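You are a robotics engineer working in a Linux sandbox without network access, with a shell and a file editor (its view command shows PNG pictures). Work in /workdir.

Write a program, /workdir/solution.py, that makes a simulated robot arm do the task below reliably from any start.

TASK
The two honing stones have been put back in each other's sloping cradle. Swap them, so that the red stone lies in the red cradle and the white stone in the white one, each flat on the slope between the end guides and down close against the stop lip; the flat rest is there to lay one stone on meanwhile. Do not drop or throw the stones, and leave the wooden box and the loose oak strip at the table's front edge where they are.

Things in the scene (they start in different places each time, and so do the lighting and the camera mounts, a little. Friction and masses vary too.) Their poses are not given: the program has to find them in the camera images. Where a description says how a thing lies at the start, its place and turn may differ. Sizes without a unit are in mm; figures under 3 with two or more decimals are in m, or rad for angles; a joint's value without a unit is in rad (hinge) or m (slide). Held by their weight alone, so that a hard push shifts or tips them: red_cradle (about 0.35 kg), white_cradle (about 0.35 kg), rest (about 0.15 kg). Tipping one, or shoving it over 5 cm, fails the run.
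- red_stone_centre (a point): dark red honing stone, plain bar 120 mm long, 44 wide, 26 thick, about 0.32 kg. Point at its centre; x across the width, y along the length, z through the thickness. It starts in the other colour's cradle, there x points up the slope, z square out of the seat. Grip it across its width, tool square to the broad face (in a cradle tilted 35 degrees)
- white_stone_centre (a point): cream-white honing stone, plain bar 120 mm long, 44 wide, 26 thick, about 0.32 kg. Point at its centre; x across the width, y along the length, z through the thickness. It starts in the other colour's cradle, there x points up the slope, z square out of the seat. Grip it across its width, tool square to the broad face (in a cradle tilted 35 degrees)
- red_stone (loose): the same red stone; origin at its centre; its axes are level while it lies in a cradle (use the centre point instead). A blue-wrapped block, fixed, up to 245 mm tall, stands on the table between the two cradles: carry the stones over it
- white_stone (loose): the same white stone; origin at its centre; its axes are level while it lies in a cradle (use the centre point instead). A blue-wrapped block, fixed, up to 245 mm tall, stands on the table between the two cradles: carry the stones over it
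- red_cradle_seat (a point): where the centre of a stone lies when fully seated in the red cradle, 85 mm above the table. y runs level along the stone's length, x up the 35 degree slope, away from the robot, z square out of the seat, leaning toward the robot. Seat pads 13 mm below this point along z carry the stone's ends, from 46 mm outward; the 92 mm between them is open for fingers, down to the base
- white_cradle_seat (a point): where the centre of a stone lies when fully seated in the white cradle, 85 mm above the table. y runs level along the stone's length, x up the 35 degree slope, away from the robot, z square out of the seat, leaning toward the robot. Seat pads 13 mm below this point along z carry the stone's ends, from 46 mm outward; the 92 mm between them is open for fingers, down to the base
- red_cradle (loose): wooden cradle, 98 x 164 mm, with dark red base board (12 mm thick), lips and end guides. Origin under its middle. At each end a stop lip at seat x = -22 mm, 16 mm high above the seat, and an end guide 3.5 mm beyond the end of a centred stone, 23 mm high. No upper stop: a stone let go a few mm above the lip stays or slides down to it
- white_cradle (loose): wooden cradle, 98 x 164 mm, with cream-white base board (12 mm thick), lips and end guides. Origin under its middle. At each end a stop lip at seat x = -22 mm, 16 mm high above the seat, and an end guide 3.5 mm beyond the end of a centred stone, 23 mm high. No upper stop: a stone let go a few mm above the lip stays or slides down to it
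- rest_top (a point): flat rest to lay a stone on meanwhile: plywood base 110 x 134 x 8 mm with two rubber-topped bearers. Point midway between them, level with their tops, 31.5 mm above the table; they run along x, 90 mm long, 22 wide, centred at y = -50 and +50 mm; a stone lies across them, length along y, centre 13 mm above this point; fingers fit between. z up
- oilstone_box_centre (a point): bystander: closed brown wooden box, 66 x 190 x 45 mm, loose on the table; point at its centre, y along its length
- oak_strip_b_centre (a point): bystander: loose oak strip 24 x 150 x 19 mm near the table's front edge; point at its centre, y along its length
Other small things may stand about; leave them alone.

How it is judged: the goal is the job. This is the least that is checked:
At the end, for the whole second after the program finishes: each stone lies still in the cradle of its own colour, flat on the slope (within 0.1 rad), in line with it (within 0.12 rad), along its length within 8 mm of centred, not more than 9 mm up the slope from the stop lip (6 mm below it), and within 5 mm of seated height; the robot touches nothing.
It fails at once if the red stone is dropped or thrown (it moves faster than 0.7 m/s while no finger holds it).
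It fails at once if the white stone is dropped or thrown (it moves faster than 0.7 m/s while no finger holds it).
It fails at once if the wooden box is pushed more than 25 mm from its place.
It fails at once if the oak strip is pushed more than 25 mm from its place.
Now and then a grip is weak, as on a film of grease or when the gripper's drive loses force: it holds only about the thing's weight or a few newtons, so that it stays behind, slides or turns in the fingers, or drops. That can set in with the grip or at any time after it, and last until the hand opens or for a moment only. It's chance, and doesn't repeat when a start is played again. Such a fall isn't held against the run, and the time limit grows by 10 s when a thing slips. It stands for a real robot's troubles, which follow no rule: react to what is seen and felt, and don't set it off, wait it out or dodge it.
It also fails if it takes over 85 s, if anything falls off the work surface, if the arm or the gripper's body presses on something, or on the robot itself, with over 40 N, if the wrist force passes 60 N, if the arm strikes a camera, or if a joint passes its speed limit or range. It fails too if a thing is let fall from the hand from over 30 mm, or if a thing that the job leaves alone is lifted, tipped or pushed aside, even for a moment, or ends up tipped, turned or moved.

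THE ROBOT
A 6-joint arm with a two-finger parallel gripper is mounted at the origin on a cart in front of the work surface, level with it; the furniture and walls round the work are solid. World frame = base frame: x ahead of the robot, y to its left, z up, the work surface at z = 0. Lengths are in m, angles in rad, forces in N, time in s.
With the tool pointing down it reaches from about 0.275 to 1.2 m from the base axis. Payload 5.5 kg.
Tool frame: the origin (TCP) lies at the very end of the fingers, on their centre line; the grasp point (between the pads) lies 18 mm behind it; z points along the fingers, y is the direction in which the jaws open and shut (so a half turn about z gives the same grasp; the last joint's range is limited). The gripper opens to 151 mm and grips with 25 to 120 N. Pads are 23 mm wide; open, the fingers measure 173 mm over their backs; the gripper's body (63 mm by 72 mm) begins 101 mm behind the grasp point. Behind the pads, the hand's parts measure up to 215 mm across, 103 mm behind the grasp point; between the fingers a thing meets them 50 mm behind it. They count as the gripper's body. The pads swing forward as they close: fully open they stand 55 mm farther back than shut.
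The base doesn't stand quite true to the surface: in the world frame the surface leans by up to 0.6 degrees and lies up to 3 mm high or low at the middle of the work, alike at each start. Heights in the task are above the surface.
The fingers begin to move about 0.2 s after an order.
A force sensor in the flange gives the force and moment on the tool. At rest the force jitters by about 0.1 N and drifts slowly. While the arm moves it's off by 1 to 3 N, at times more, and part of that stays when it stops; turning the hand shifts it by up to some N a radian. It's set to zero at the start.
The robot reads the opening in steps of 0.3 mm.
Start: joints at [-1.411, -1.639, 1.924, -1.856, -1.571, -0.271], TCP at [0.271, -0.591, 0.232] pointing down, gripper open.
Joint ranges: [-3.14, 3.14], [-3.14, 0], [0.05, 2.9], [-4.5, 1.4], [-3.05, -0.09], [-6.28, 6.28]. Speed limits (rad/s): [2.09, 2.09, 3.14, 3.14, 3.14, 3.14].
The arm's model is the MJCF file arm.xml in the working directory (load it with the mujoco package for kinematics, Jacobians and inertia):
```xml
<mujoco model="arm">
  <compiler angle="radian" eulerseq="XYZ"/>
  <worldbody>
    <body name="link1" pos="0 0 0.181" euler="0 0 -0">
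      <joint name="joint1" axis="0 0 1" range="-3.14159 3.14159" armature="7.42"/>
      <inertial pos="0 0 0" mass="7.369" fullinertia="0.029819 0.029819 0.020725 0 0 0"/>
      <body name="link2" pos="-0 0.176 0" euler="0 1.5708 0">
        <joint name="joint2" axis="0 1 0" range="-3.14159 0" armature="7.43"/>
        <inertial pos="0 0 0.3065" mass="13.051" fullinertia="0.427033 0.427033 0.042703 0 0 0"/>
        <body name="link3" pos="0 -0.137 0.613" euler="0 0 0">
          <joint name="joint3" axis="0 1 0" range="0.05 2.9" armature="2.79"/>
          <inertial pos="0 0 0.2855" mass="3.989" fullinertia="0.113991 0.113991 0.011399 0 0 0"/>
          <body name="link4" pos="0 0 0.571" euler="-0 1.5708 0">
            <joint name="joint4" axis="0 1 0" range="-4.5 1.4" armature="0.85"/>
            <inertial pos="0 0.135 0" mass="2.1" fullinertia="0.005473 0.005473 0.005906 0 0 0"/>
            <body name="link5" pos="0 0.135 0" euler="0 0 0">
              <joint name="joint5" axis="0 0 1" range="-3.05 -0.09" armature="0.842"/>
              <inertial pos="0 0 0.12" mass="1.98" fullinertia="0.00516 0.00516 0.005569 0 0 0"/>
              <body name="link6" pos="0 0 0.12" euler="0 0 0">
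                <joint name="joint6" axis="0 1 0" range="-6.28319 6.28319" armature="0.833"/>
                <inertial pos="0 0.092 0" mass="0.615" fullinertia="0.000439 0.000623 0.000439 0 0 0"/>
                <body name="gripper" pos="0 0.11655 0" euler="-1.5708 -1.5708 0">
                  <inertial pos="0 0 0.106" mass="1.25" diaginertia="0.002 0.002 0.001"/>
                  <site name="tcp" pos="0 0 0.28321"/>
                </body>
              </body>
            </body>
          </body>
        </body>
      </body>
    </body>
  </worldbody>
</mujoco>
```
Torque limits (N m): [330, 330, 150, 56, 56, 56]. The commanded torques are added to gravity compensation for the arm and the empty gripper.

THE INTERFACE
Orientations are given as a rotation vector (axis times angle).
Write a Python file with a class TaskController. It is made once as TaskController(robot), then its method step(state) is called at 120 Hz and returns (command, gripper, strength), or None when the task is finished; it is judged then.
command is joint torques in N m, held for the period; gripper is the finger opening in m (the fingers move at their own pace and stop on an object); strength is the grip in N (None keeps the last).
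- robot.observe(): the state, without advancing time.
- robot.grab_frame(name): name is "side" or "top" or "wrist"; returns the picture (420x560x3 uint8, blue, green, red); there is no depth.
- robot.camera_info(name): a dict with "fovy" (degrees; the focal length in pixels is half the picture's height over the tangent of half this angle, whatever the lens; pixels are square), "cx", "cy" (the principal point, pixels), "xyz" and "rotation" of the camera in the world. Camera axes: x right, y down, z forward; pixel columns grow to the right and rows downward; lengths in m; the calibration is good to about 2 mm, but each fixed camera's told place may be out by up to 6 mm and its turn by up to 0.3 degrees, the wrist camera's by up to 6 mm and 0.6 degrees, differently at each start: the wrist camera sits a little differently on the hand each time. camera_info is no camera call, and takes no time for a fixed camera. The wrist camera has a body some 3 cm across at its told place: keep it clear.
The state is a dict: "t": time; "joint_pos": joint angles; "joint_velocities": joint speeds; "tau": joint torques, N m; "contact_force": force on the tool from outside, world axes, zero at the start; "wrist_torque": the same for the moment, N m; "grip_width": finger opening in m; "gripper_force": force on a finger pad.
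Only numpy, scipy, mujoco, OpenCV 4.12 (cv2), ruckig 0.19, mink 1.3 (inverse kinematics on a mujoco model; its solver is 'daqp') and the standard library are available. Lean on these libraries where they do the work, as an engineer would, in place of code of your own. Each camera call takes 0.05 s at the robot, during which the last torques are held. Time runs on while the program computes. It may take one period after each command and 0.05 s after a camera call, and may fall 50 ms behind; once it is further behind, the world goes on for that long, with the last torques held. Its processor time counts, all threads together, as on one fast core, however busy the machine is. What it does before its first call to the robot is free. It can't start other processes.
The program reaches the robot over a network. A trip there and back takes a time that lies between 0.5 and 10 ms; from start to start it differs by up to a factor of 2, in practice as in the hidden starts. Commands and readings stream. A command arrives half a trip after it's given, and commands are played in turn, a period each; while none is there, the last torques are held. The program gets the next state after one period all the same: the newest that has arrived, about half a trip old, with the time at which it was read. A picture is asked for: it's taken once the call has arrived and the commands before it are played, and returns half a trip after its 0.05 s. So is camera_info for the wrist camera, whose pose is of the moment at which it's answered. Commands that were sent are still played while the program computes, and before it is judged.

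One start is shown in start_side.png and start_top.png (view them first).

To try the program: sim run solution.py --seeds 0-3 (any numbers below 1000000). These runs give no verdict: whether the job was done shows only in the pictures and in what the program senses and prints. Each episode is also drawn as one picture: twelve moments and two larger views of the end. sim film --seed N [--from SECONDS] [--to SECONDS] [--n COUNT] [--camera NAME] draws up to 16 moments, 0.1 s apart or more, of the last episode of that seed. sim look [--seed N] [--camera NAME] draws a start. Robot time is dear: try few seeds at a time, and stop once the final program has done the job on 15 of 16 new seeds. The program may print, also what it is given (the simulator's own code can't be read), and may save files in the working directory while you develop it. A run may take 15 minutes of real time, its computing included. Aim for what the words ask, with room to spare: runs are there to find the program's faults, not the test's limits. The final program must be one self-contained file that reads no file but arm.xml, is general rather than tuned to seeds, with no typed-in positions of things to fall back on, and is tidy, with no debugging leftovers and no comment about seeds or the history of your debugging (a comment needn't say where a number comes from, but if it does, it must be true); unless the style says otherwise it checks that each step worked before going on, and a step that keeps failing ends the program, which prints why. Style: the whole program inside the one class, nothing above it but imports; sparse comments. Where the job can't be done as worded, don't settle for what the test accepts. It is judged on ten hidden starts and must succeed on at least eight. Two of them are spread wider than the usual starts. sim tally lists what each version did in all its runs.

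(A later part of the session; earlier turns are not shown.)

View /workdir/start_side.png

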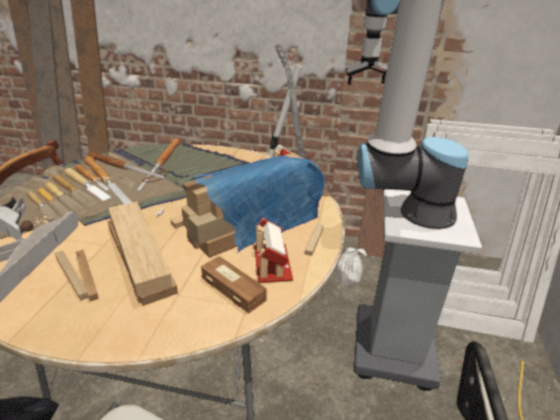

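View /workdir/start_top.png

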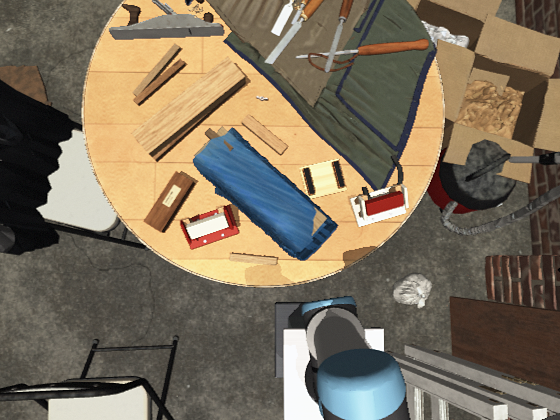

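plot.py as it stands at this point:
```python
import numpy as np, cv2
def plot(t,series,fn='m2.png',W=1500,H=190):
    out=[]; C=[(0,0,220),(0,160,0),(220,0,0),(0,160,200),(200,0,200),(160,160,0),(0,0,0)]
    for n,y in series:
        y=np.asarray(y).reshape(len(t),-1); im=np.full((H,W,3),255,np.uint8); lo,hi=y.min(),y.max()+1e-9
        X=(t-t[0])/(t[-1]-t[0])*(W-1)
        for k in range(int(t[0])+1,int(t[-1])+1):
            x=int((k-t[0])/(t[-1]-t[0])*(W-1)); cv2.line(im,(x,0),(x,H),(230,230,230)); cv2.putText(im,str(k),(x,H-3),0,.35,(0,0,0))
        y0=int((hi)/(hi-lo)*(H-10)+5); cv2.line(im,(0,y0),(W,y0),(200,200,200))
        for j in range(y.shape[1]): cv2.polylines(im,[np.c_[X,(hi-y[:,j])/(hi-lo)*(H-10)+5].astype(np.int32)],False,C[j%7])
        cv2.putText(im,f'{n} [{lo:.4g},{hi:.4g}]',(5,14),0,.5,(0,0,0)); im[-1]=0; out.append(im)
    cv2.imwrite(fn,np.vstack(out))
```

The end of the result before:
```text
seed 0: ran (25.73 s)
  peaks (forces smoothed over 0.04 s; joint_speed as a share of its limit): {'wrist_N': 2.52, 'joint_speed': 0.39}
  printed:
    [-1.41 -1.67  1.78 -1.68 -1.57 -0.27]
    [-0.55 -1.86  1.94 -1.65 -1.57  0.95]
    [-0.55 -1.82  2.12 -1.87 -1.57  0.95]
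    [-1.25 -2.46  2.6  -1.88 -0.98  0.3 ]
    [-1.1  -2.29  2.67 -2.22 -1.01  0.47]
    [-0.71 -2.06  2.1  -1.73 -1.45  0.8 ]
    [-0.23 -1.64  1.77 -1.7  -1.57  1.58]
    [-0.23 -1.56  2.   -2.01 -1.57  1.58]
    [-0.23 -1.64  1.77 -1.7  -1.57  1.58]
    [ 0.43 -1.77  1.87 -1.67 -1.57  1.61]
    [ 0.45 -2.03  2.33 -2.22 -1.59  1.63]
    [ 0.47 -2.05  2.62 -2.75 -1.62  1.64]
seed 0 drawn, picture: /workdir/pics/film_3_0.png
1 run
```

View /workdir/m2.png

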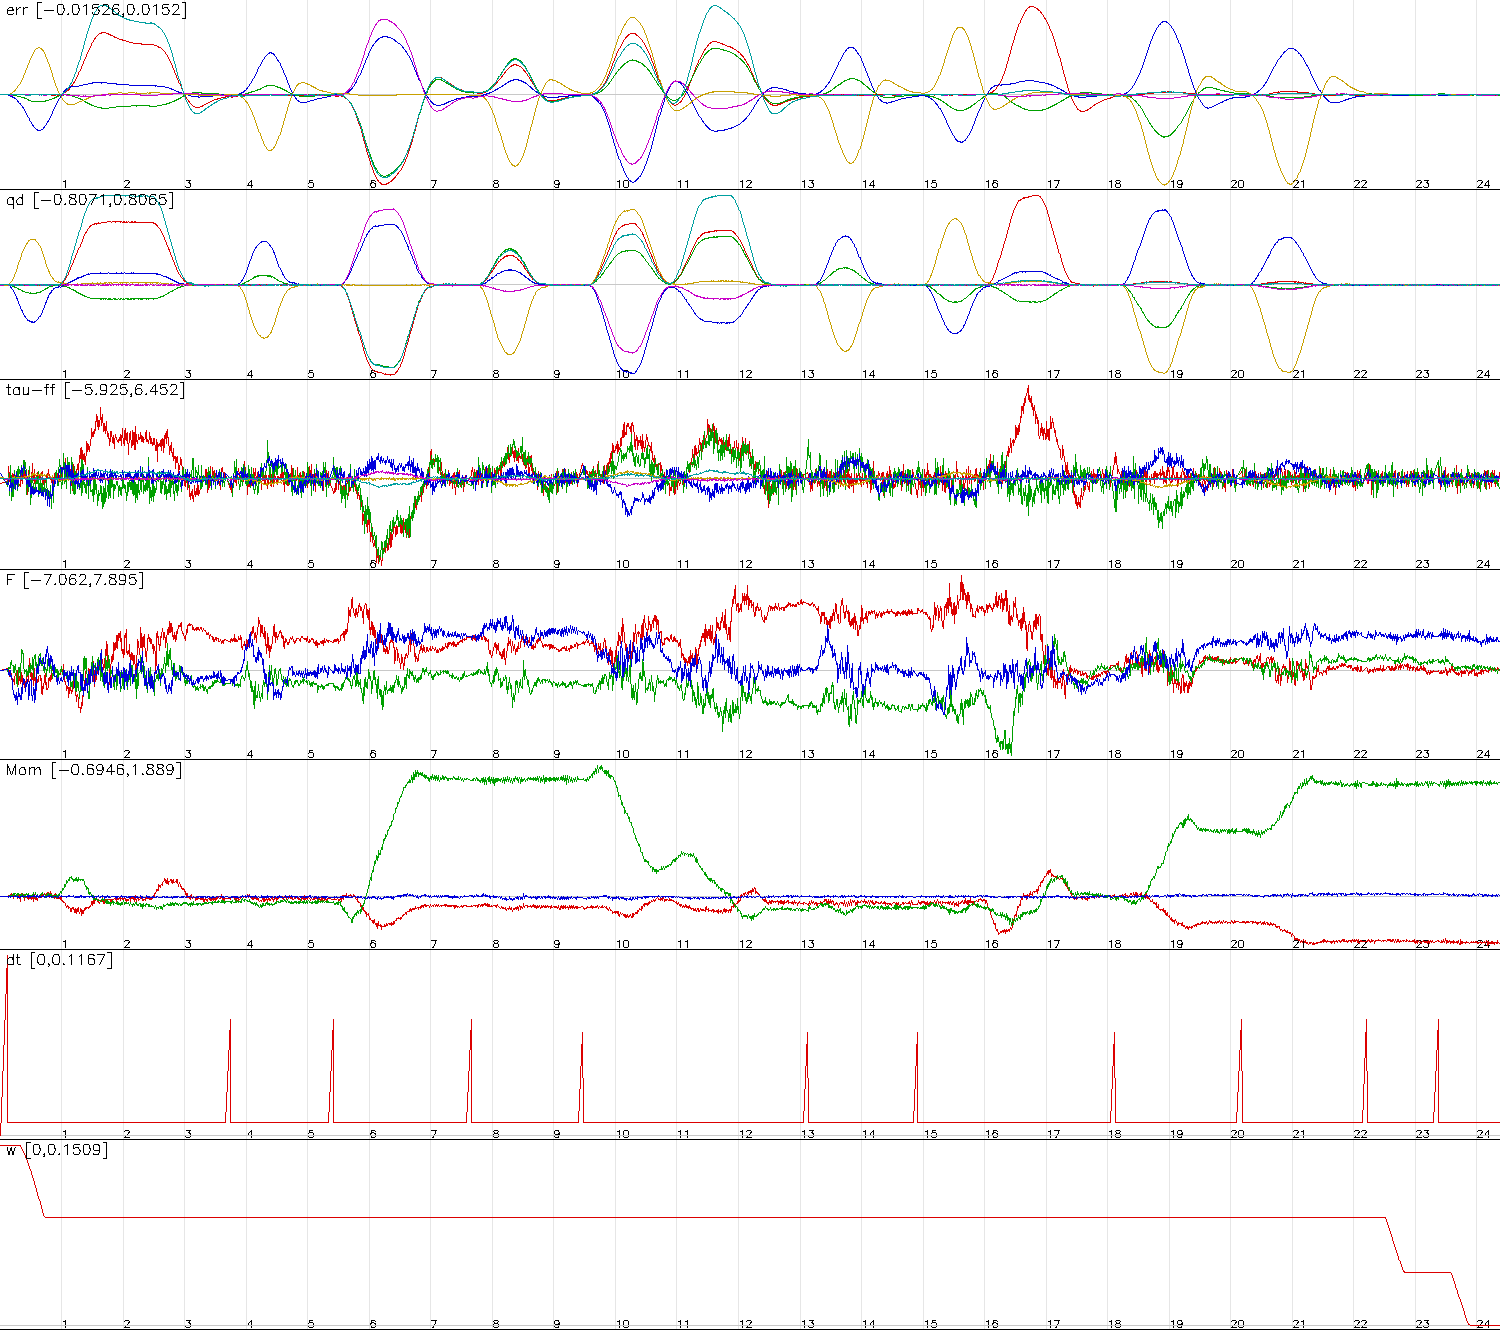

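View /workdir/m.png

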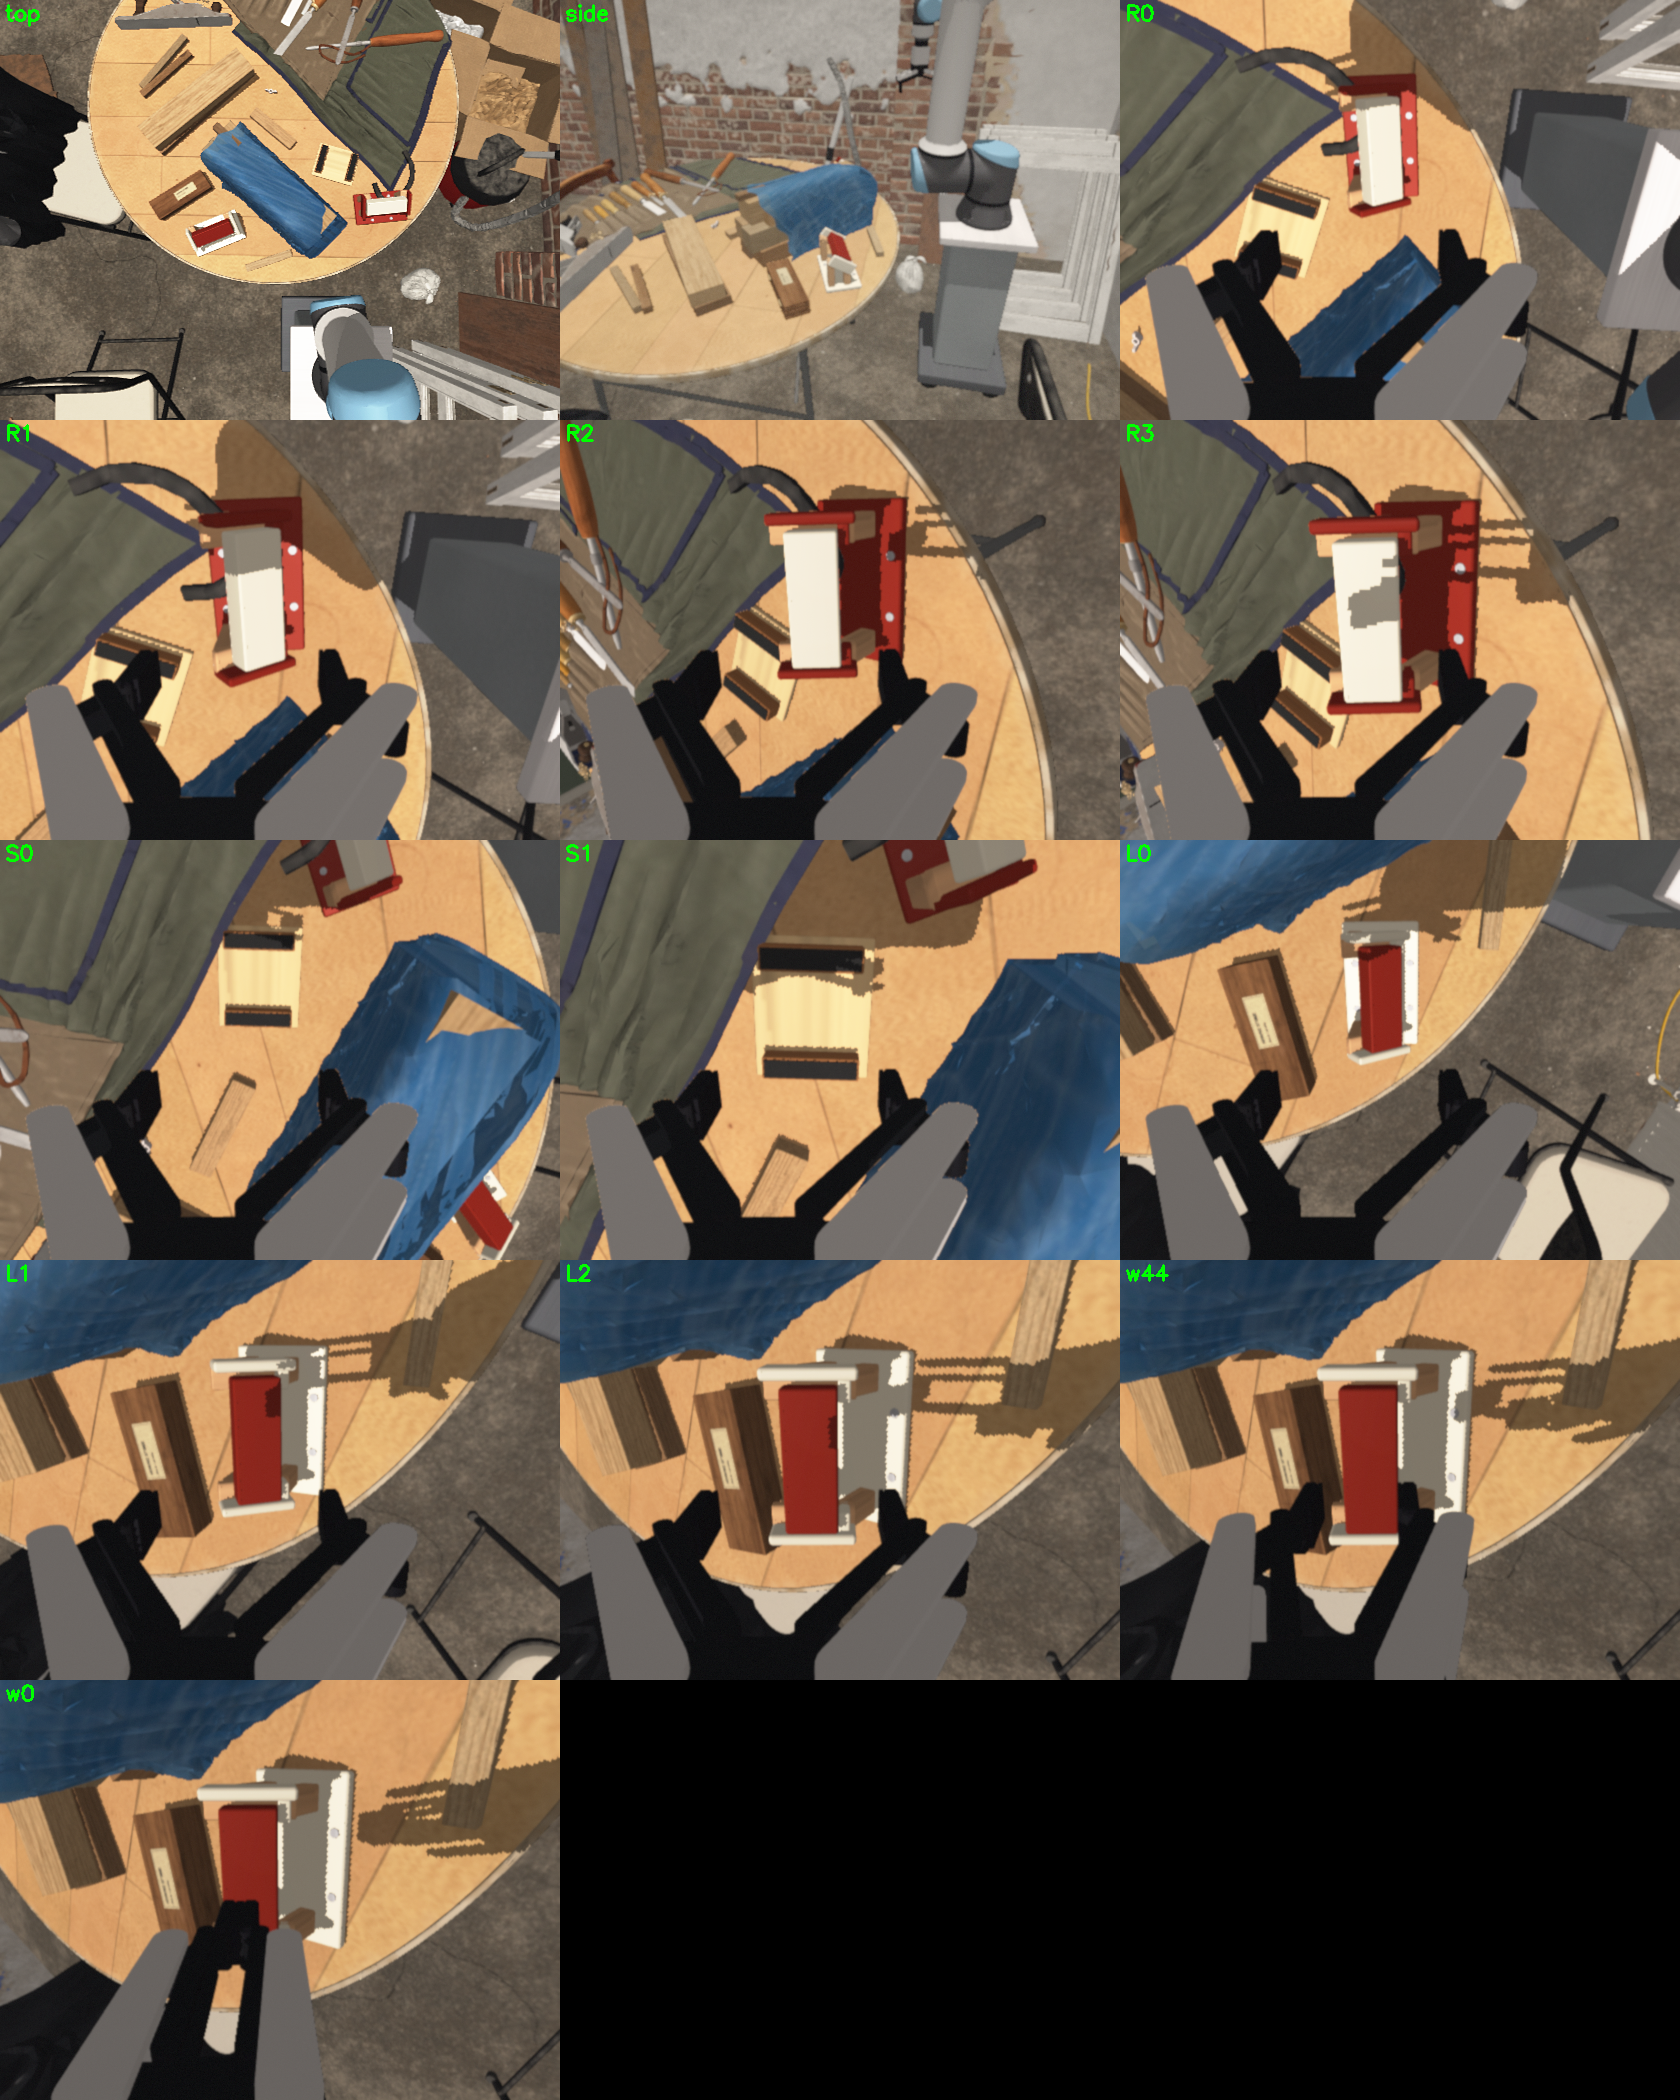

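```bash
cd /workdir; python - <<'E'
from plot import *
import pickle
L=np.fromfile('d/p1.pkl.log').reshape(-1,57); t=L[:,0]
k=(t>14.5)&(t<18)
l=L[k]
plot(l[:,0],[('err',l[:,13:19]-l[:,1:7]-.015*l[:,19:25]),('qd err',l[:,7:13]-l[:,19:25]),('tau-ff',l[:,31:37]-l[:,37:43]),('taumeas-ff',l[:,51:57]-l[:,37:43]),('F',l[:,43:46]),('Mom',l[:,46:49])])
print(np.linalg.lstsq(L[:,7:8],(L[:,31]-L[:,37]),rcond=None)[0])
for j in range(6):
    A=np.c_[L[:,19+j],np.tanh(L[:,19+j]/.02),L[:,25+j],np.ones(len(L))]
    print(j,np.linalg.lstsq(A,L[:,31+j]-L[:,37+j],rcond=None)[0].round(3))
k=t>23.5;print(L[k,1:13].std(0))
sh,_=pickle.load(open('d/p1.pkl','rb')); S={s['name']:s for s in sh}
from scipy.spatial.transform import Rotation as Ro
for s in sh[2:]:
    T=s['T'];i=s['info'];print(s['name'],(T[:3,:3].T@(i['xyz']-T[:3,3])).round(4),Ro.from_matrix(T[:3,:3].T@Ro.from_rotvec(i['rotation']).as_matrix()).as_rotvec().round(4))
c=lambda n,x,y:cv2.resize(S[n]['im'][y:y+260,x:x+200],None,fx=3,fy=3,interpolation=cv2.INTER_CUBIC)
cv2.imwrite('m.png',np.vstack([np.hstack([c('R1',150,40),c('R2',170,40),c('R3',180,50)]),np.hstack([c('L0',160,30),c('L1',170,40),c('L2',180,50)])]))
E
```

View /workdir/m2.png

View /workdir/m.png

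```text
[5.28624575]
0 [ 5.142  0.056 -0.389 -0.027]
1 [ 4.929  0.033 -0.497  0.013]
2 [ 1.707  0.108 -0.267 -0.02 ]
3 [ 0.606  0.008 -0.046 -0.   ]
4 [ 0.604  0.    -0.035 -0.001]
5 [ 0.557  0.008 -0.044 -0.002]
[2.91861604e-05 4.31153898e-05 4.60295421e-05 2.86656265e-05
 3.45477787e-05 4.14056835e-05 1.67871333e-03 1.57084832e-03
 1.42664272e-03 1.58469406e-03 1.47896769e-03 1.56372660e-03]
R0 [ 0.0952  0.0233 -0.2232] [-0.2813 -0.2823  1.5523]
R1 [ 0.0952  0.0233 -0.2232] [-0.2813 -0.2823  1.5523]
R2 [ 0.0952  0.0233 -0.2232] [-0.2813 -0.2824  1.5523]
R3 [ 0.0952  0.0233 -0.2232] [-0.2813 -0.2823  1.5523]
S0 [ 0.0952  0.0233 -0.2232] [-0.2813 -0.2823  1.5523]
S1 [ 0.0952  0.0233 -0.2232] [-0.2813 -0.2823  1.5523]
L0 [ 0.0952  0.0233 -0.2232] [-0.2813 -0.2823  1.5523]
L1 [ 0.0952  0.0233 -0.2232] [-0.2814 -0.2823  1.5523]
L2 [ 0.0952  0.0233 -0.2232] [-0.2813 -0.2823  1.5523]
w44 [ 0.0952  0.0233 -0.2232] [-0.2813 -0.2823  1.5523]
w0 [ 0.0952  0.0233 -0.2232] [-0.2813 -0.2823  1.5523]
```

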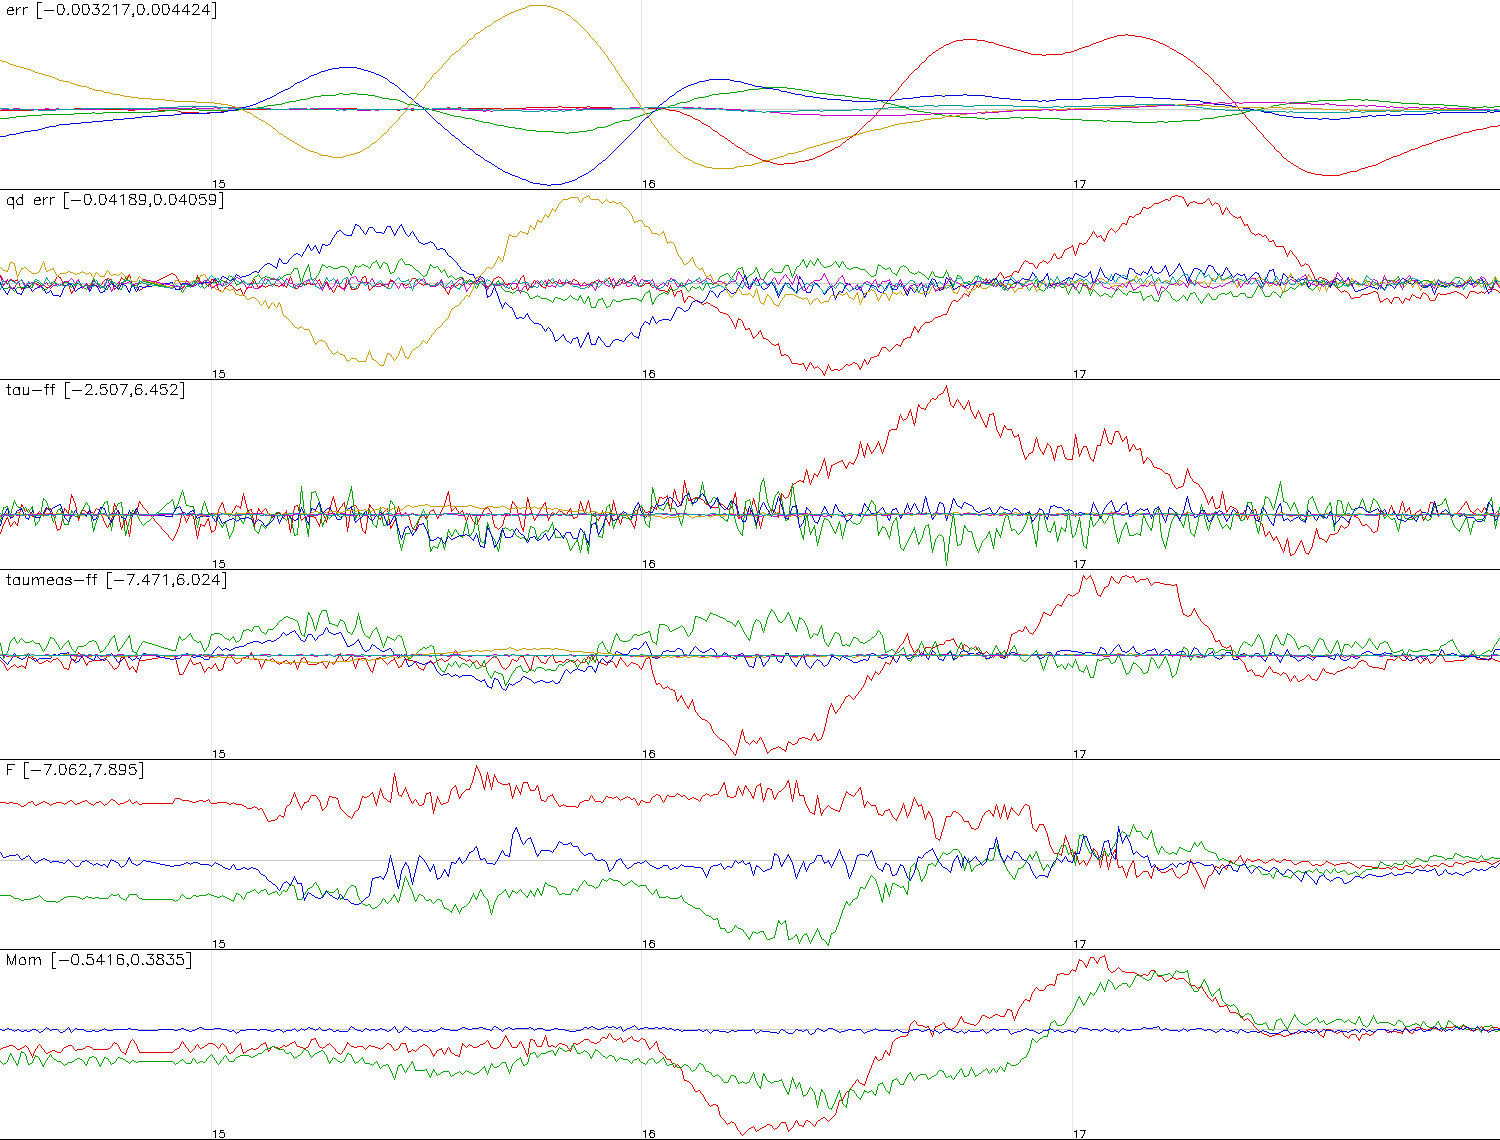

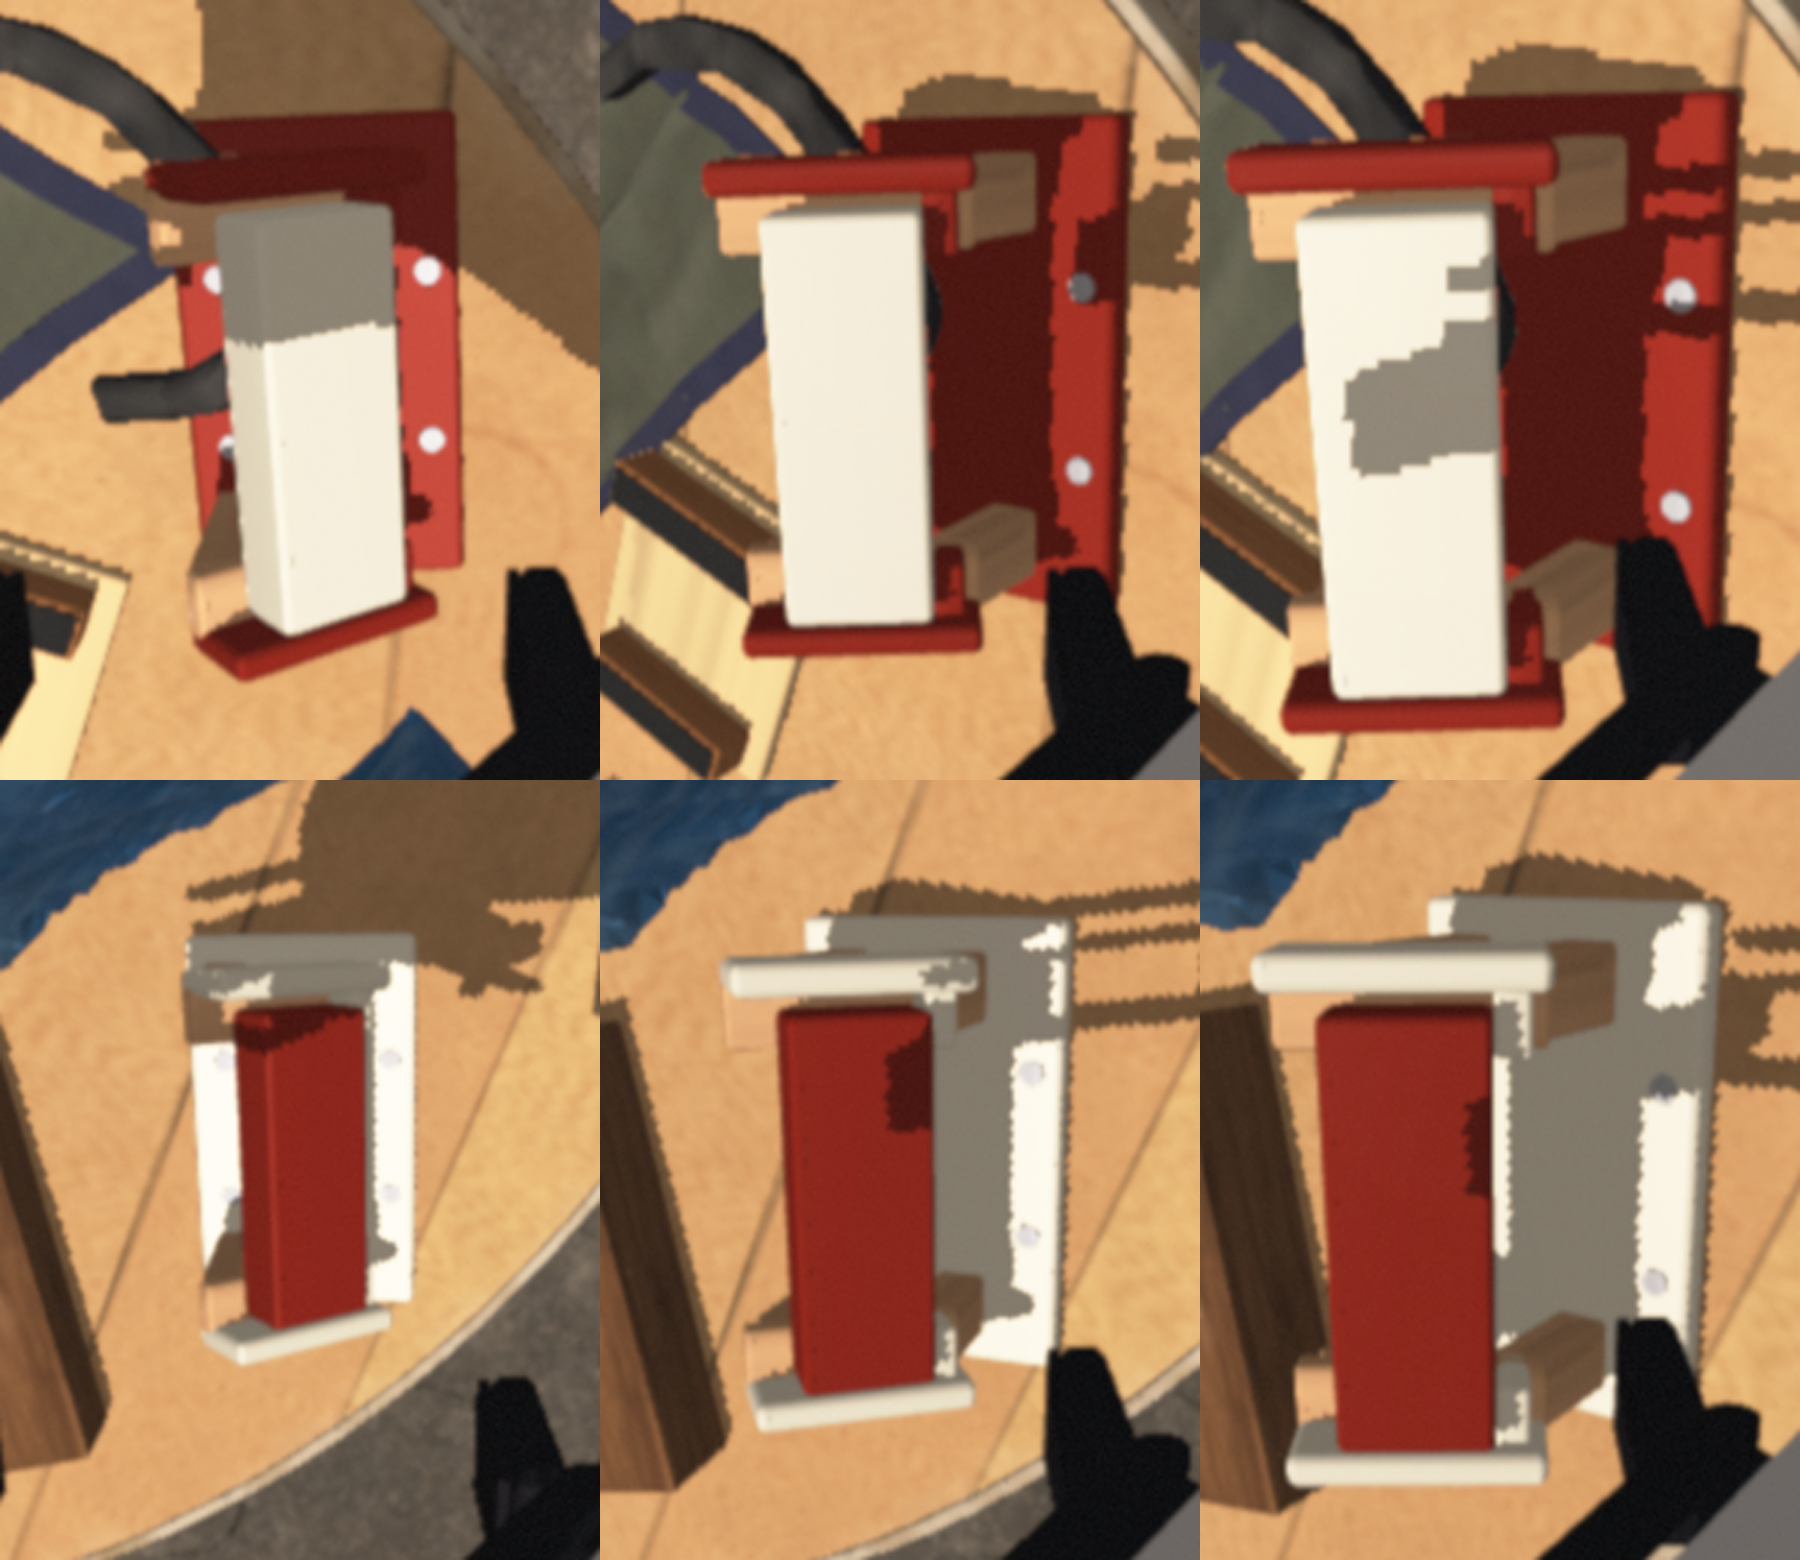

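```bash
cd /workdir; cat > vis.py <<'E'
import numpy as np, cv2, pickle, itertools
from types import SimpleNamespace as NS
from scipy.spatial.transform import Rotation
from scipy.optimize import least_squares
def frame(p=(0,0,0),r=(0,0,0)):
    T=np.eye(4); T[:3,:3]=cv2.Rodrigues(np.array(r,float))[0]; T[:3,3]=p; return T
def app(T,P): return P@T[:3,:3].T+T[:3,3]
SLOPE=frame(r=(0,-np.radians(35),0))
def box(c,x,y,z,T=np.eye(4),r=1.5):
    b=np.sort(np.array([x,y,z],float))/1000; return NS(colour=c,T=T@frame(b.mean(1)),half=(b[:,1]-b[:,0])/2,r=r/1000)
def maps(im):
    b,g,r=cv2.split(im.astype(np.float32)+1); ramp=lambda v,a,c:np.clip((v-a)/(c-a),0,1)
    return dict(red=ramp(g/r,.6,.42)*ramp((g-b)/r,.24,.14)*ramp(r,25,45),
      white=ramp(b/r,.62,.78)*ramp(b/r,1.3,1.15)*ramp(g,60,105),
      dark=ramp(np.maximum(r,b),110,75)*ramp(b/r,.55,.75))
def project(v,C,P,k=0):
    X=(P-C[:3,3])@C[:3,:3]; xy=X[...,:2]/X[...,2:]; return xy*(1+k*(xy**2).sum(-1,keepdims=True))*v.f+v.c
def cast(o,P,boxes):
    T=np.array([T for T,_ in boxes]); h=np.array([b.half for _,b in boxes])[:,None]
    s=np.einsum('ki,kij->kj',o-T[:,:3,3],T[:,:3,:3])[:,None]; d=(P-o)@T[:,:3,:3]+1e-12
    a,b=(-h-s)/d,(h-s)/d; near,far=np.minimum(a,b).max(2),np.maximum(a,b).min(2)
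    near[(near>far)|(near<0)]=np.inf
    return np.where(np.isfinite(near.min(0)),near.argmin(0),-1),near.min(0)
def outline(o,b,T,step=.004):
    h=b.half-b.r; eye=(o-T[:3,3])@T[:3,:3]; P=[];D=[]
    for a in range(3):
        i,j=(a+1)%3,(a+2)%3
        for si,sj in itertools.product((-1,1),repeat=2):
            if (si*eye[i]>h[i])!=(sj*eye[j]>h[j]):
                n=max(1,int(2*h[a]/step)); p=np.zeros((n,3)); p[:,i],p[:,j]=si*h[i],sj*h[j]; p[:,a]=((np.arange(n)+.5)/n*2-1)*h[a]
                P.append(p); D.append(np.tile(np.eye(3)[a],(n,1)))
    P,D=np.vstack(P),np.vstack(D); N=np.cross(D,P-eye); N/=np.linalg.norm(N,axis=1,keepdims=True); N*=np.sign((N*P).sum(1,keepdims=True))
    return P,D,N
def sample(im,px): return cv2.remap(im,px.astype(np.float32),None,cv2.INTER_LINEAR)
def match(v,C,k,boxes,i,reach):
    T,b=boxes[i]; o=C[:3,3]; P,D,N=outline(o,b,T); W=app(T,P+b.r*N); Nw=N@T[:3,:3].T
    gap=2.5*np.linalg.norm(W-o,axis=1,keepdims=True)/v.f
    col=np.array([x.colour for _,x in boxes]+['none'])
    ins,_=cast(o,W-gap*Nw,boxes); out,t=cast(o,W+gap*Nw,boxes)
    ok=(ins==i)&(col[out]!=b.colour)&(col[out]!='hand')&(t>.985)
    px=project(v,C,W,k); e=project(v,C,W+1e-3*D@T[:3,:3].T,k)-px; n=e[:,::-1]*[1,-1]; n/=np.linalg.norm(n,axis=1,keepdims=True)
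    n*=np.sign(((project(v,C,W+1e-3*Nw,k)-px)*n).sum(1,keepdims=True))
    ok&=(px>5).all(1)&(px<[555,415]).all(1)
    if not ok.any(): return None
    P,N,px,n=P[ok],N[ok],px[ok],n[ok]
    s=np.arange(-reach-2,reach+3); m=sample(v.maps[b.colour],px[:,None]+s[:,None]*n[:,None])
    drop=(m[:,:-4]+m[:,1:-3]-m[:,3:-1]-m[:,4:])/2; s=s[2:-2]
    j=(drop*(1-.4*(s/reach)**2)).argmax(1); good=drop[np.arange(len(j)),j]>.4; at=px+s[j,None]*n
    for _ in range(2):
        c=sample(v.im,at[:,None]+np.linspace(-2.5,2.5,11)[:,None]*n[:,None]); d=c[:,0]-c[:,-1]
        al=np.clip(np.einsum('nsc,nc->ns',c-c[:,-1:],d)/((d*d).sum(1,keepdims=True)+1),0,1); at=at+(al.sum(1,keepdims=True)-5.5)*.5*n
    return P[good],N[good],at[good],n[good],px
def view(s):
    i=s['info']; return NS(im=s['im'].astype(np.float32),maps=maps(s['im']),f=210/np.tan(np.radians(i['fovy'])/2),c=np.array([i['cx'],i['cy']]),C=frame(i['xyz'],i['rotation']),T=s['T'],w=s['w'],name=s['name'])
def hand(w):
    w=w*500; return [box('hand',(-15,15),(s*(w-2),s*(w+30)),(-60,2)) for s in(-1,1)]+[box('hand',(-26,26),(s*(w-8),s*(w+60)),(-130,-48)) for s in(-1,1)]+[box('hand',(-34,34),(-40,40),(-150,-100))]
E
cat > dims.py <<'E'
from vis import *
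import sys
sh,_=pickle.load(open('d/p1.pkl','rb')); S={s['name']:view(s) for s in sh}
names='gx0 gx1 gt gz0 lt bx sr gr br'.split(); d0=np.array([-32,40,8,-13,8,0,2,2,2.])
def parts(c,o,d,dy):
    gx0,gx1,gt,gz0,lt,bx,sr,gr,br=d
    B=[box(o,(-22,22),(-60+dy,60+dy),(-13,13),SLOPE,sr),box(c,(bx-49,bx+49),(-82,82),(-85,-73),r=br)]
    for s in(-1,1):
        B+=[box(c,(gx0,gx1),(s*63.5,s*(63.5+gt)),(gz0,10),SLOPE,gr),box(c,(-22-lt,-22),(s*46,s*63.5),(-13,3),SLOPE,1),box('wood',(-34,38),(s*46,s*70),(-25,-13),SLOPE),box('wood',(-16,36),(s*46,s*70),(-73,-32))]
    return B
G=[('red','white',['R0','R1','R2','R3'],[.528,-.121,.085,.07,0]),('white','red',['L0','L1','L2'],[.446,.394,.085,.384,0])]
x0=np.r_[np.zeros(7),d0,G[0][3],G[1][3],0,0]; sg=np.r_[[.004]*3,[.006]*3,.2,[10]*6,1,1,1,[.02,.02,.01,.2,2]*2,.005,.005]; x=x0.copy()
def scene(x,g,v):
    p=x[16+5*g:21+5*g]; T=frame(p[:3],(x[26],x[27],0))@frame(r=(0,0,p[3]))
    return v.C@frame(x[:3],x[3:6]),[(T@b.T,b) for b in parts(G[g][0],G[g][1],x[7:16],p[4])]
for it,reach in enumerate([14,12,10,8,6,4,3,3,3]):
    O=[]
    for g in range(2):
        for n in G[g][2]:
            v=S[n]; C,B=scene(x,g,v); B2=B+[(v.T@b.T,b) for b in hand(v.w)]; ms=[]
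            for i,(T,b) in enumerate(B):
                if b.colour!='wood':
                    m=match(v,C,x[6],B2,i,reach)
                    if m: ms.append((i,m[0]/(b.half-b.r),*m[1:]))
            O.append((g,v,ms))
    def res(y):
        x=x0+y*sg; r=[]
        for g,v,ms in O:
            C,B=scene(x,g,v)
            for i,P,N,at,n,_ in ms:
                T,b=B[i]; r.append(((project(v,C,app(T,P*(b.half-b.r)+b.r*N),x[6])-at)*n).sum(1))
        r=np.concatenate(r); s=reach/6
        return np.r_[np.sign(r)*s*np.sqrt(np.log1p((r/s)**2)),y*(np.where((np.arange(28)>=6)&(np.arange(28)<16),20,1) if it<3 else 1)]
    o=least_squares(res,(x-x0)/sg,max_nfev=10); x=x0+o.x*sg; print(reach,len(o.fun),o.fun.std())
np.set_printoptions(precision=4,suppress=True); print(x[:7],dict(zip(names,x[7:16].round(1).tolist())),x[16:])
I=[]
for g,v,ms in O:
    im=cv2.resize(v.im[40:300,170:370].astype(np.uint8),None,fx=3,fy=3,interpolation=cv2.INTER_CUBIC)
    for m in ms:
        for p in m[5]: cv2.circle(im,tuple(((p-[170,40]+.5)*3).astype(int)),2,(255,0,0),-1)
        for p in m[3]: cv2.circle(im,tuple(((p-[170,40]+.5)*3).astype(int)),1,(0,255,0),-1)
    I.append(im)
cv2.imwrite('m.png',np.vstack([np.hstack(I[1:4]),np.hstack(I[4:])]))
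E
python dims.py
```

View /workdir/m.png

```text
14 1314 1.0865984962839976
12 1353 0.7525415948038545
10 1363 0.7092628847059879
8 1360 0.566310553000497
6 1327 0.5009635606896928
4 1332 0.4187190942695498
3 1335 0.3671795361172316
3 1332 0.3682775526273753
3 1332 0.3695766201745261
[-0.0022 -0.0011  0.0021  0.0019  0.008   0.0028 -0.011 ] {'gx0': -36.3, 'gx1': 36.5, 'gt': 9.5, 'gz0': -26.6, 'lt': 10.0, 'bx': 1.3, 'sr': 2.6, 'gr': 2.7, 'br': 2.7} [ 0.5255 -0.1217  0.0856  0.1097  1.1049  0.4396  0.3997  0.0891  0.3936
  1.292   0.0074  0.0008]
```

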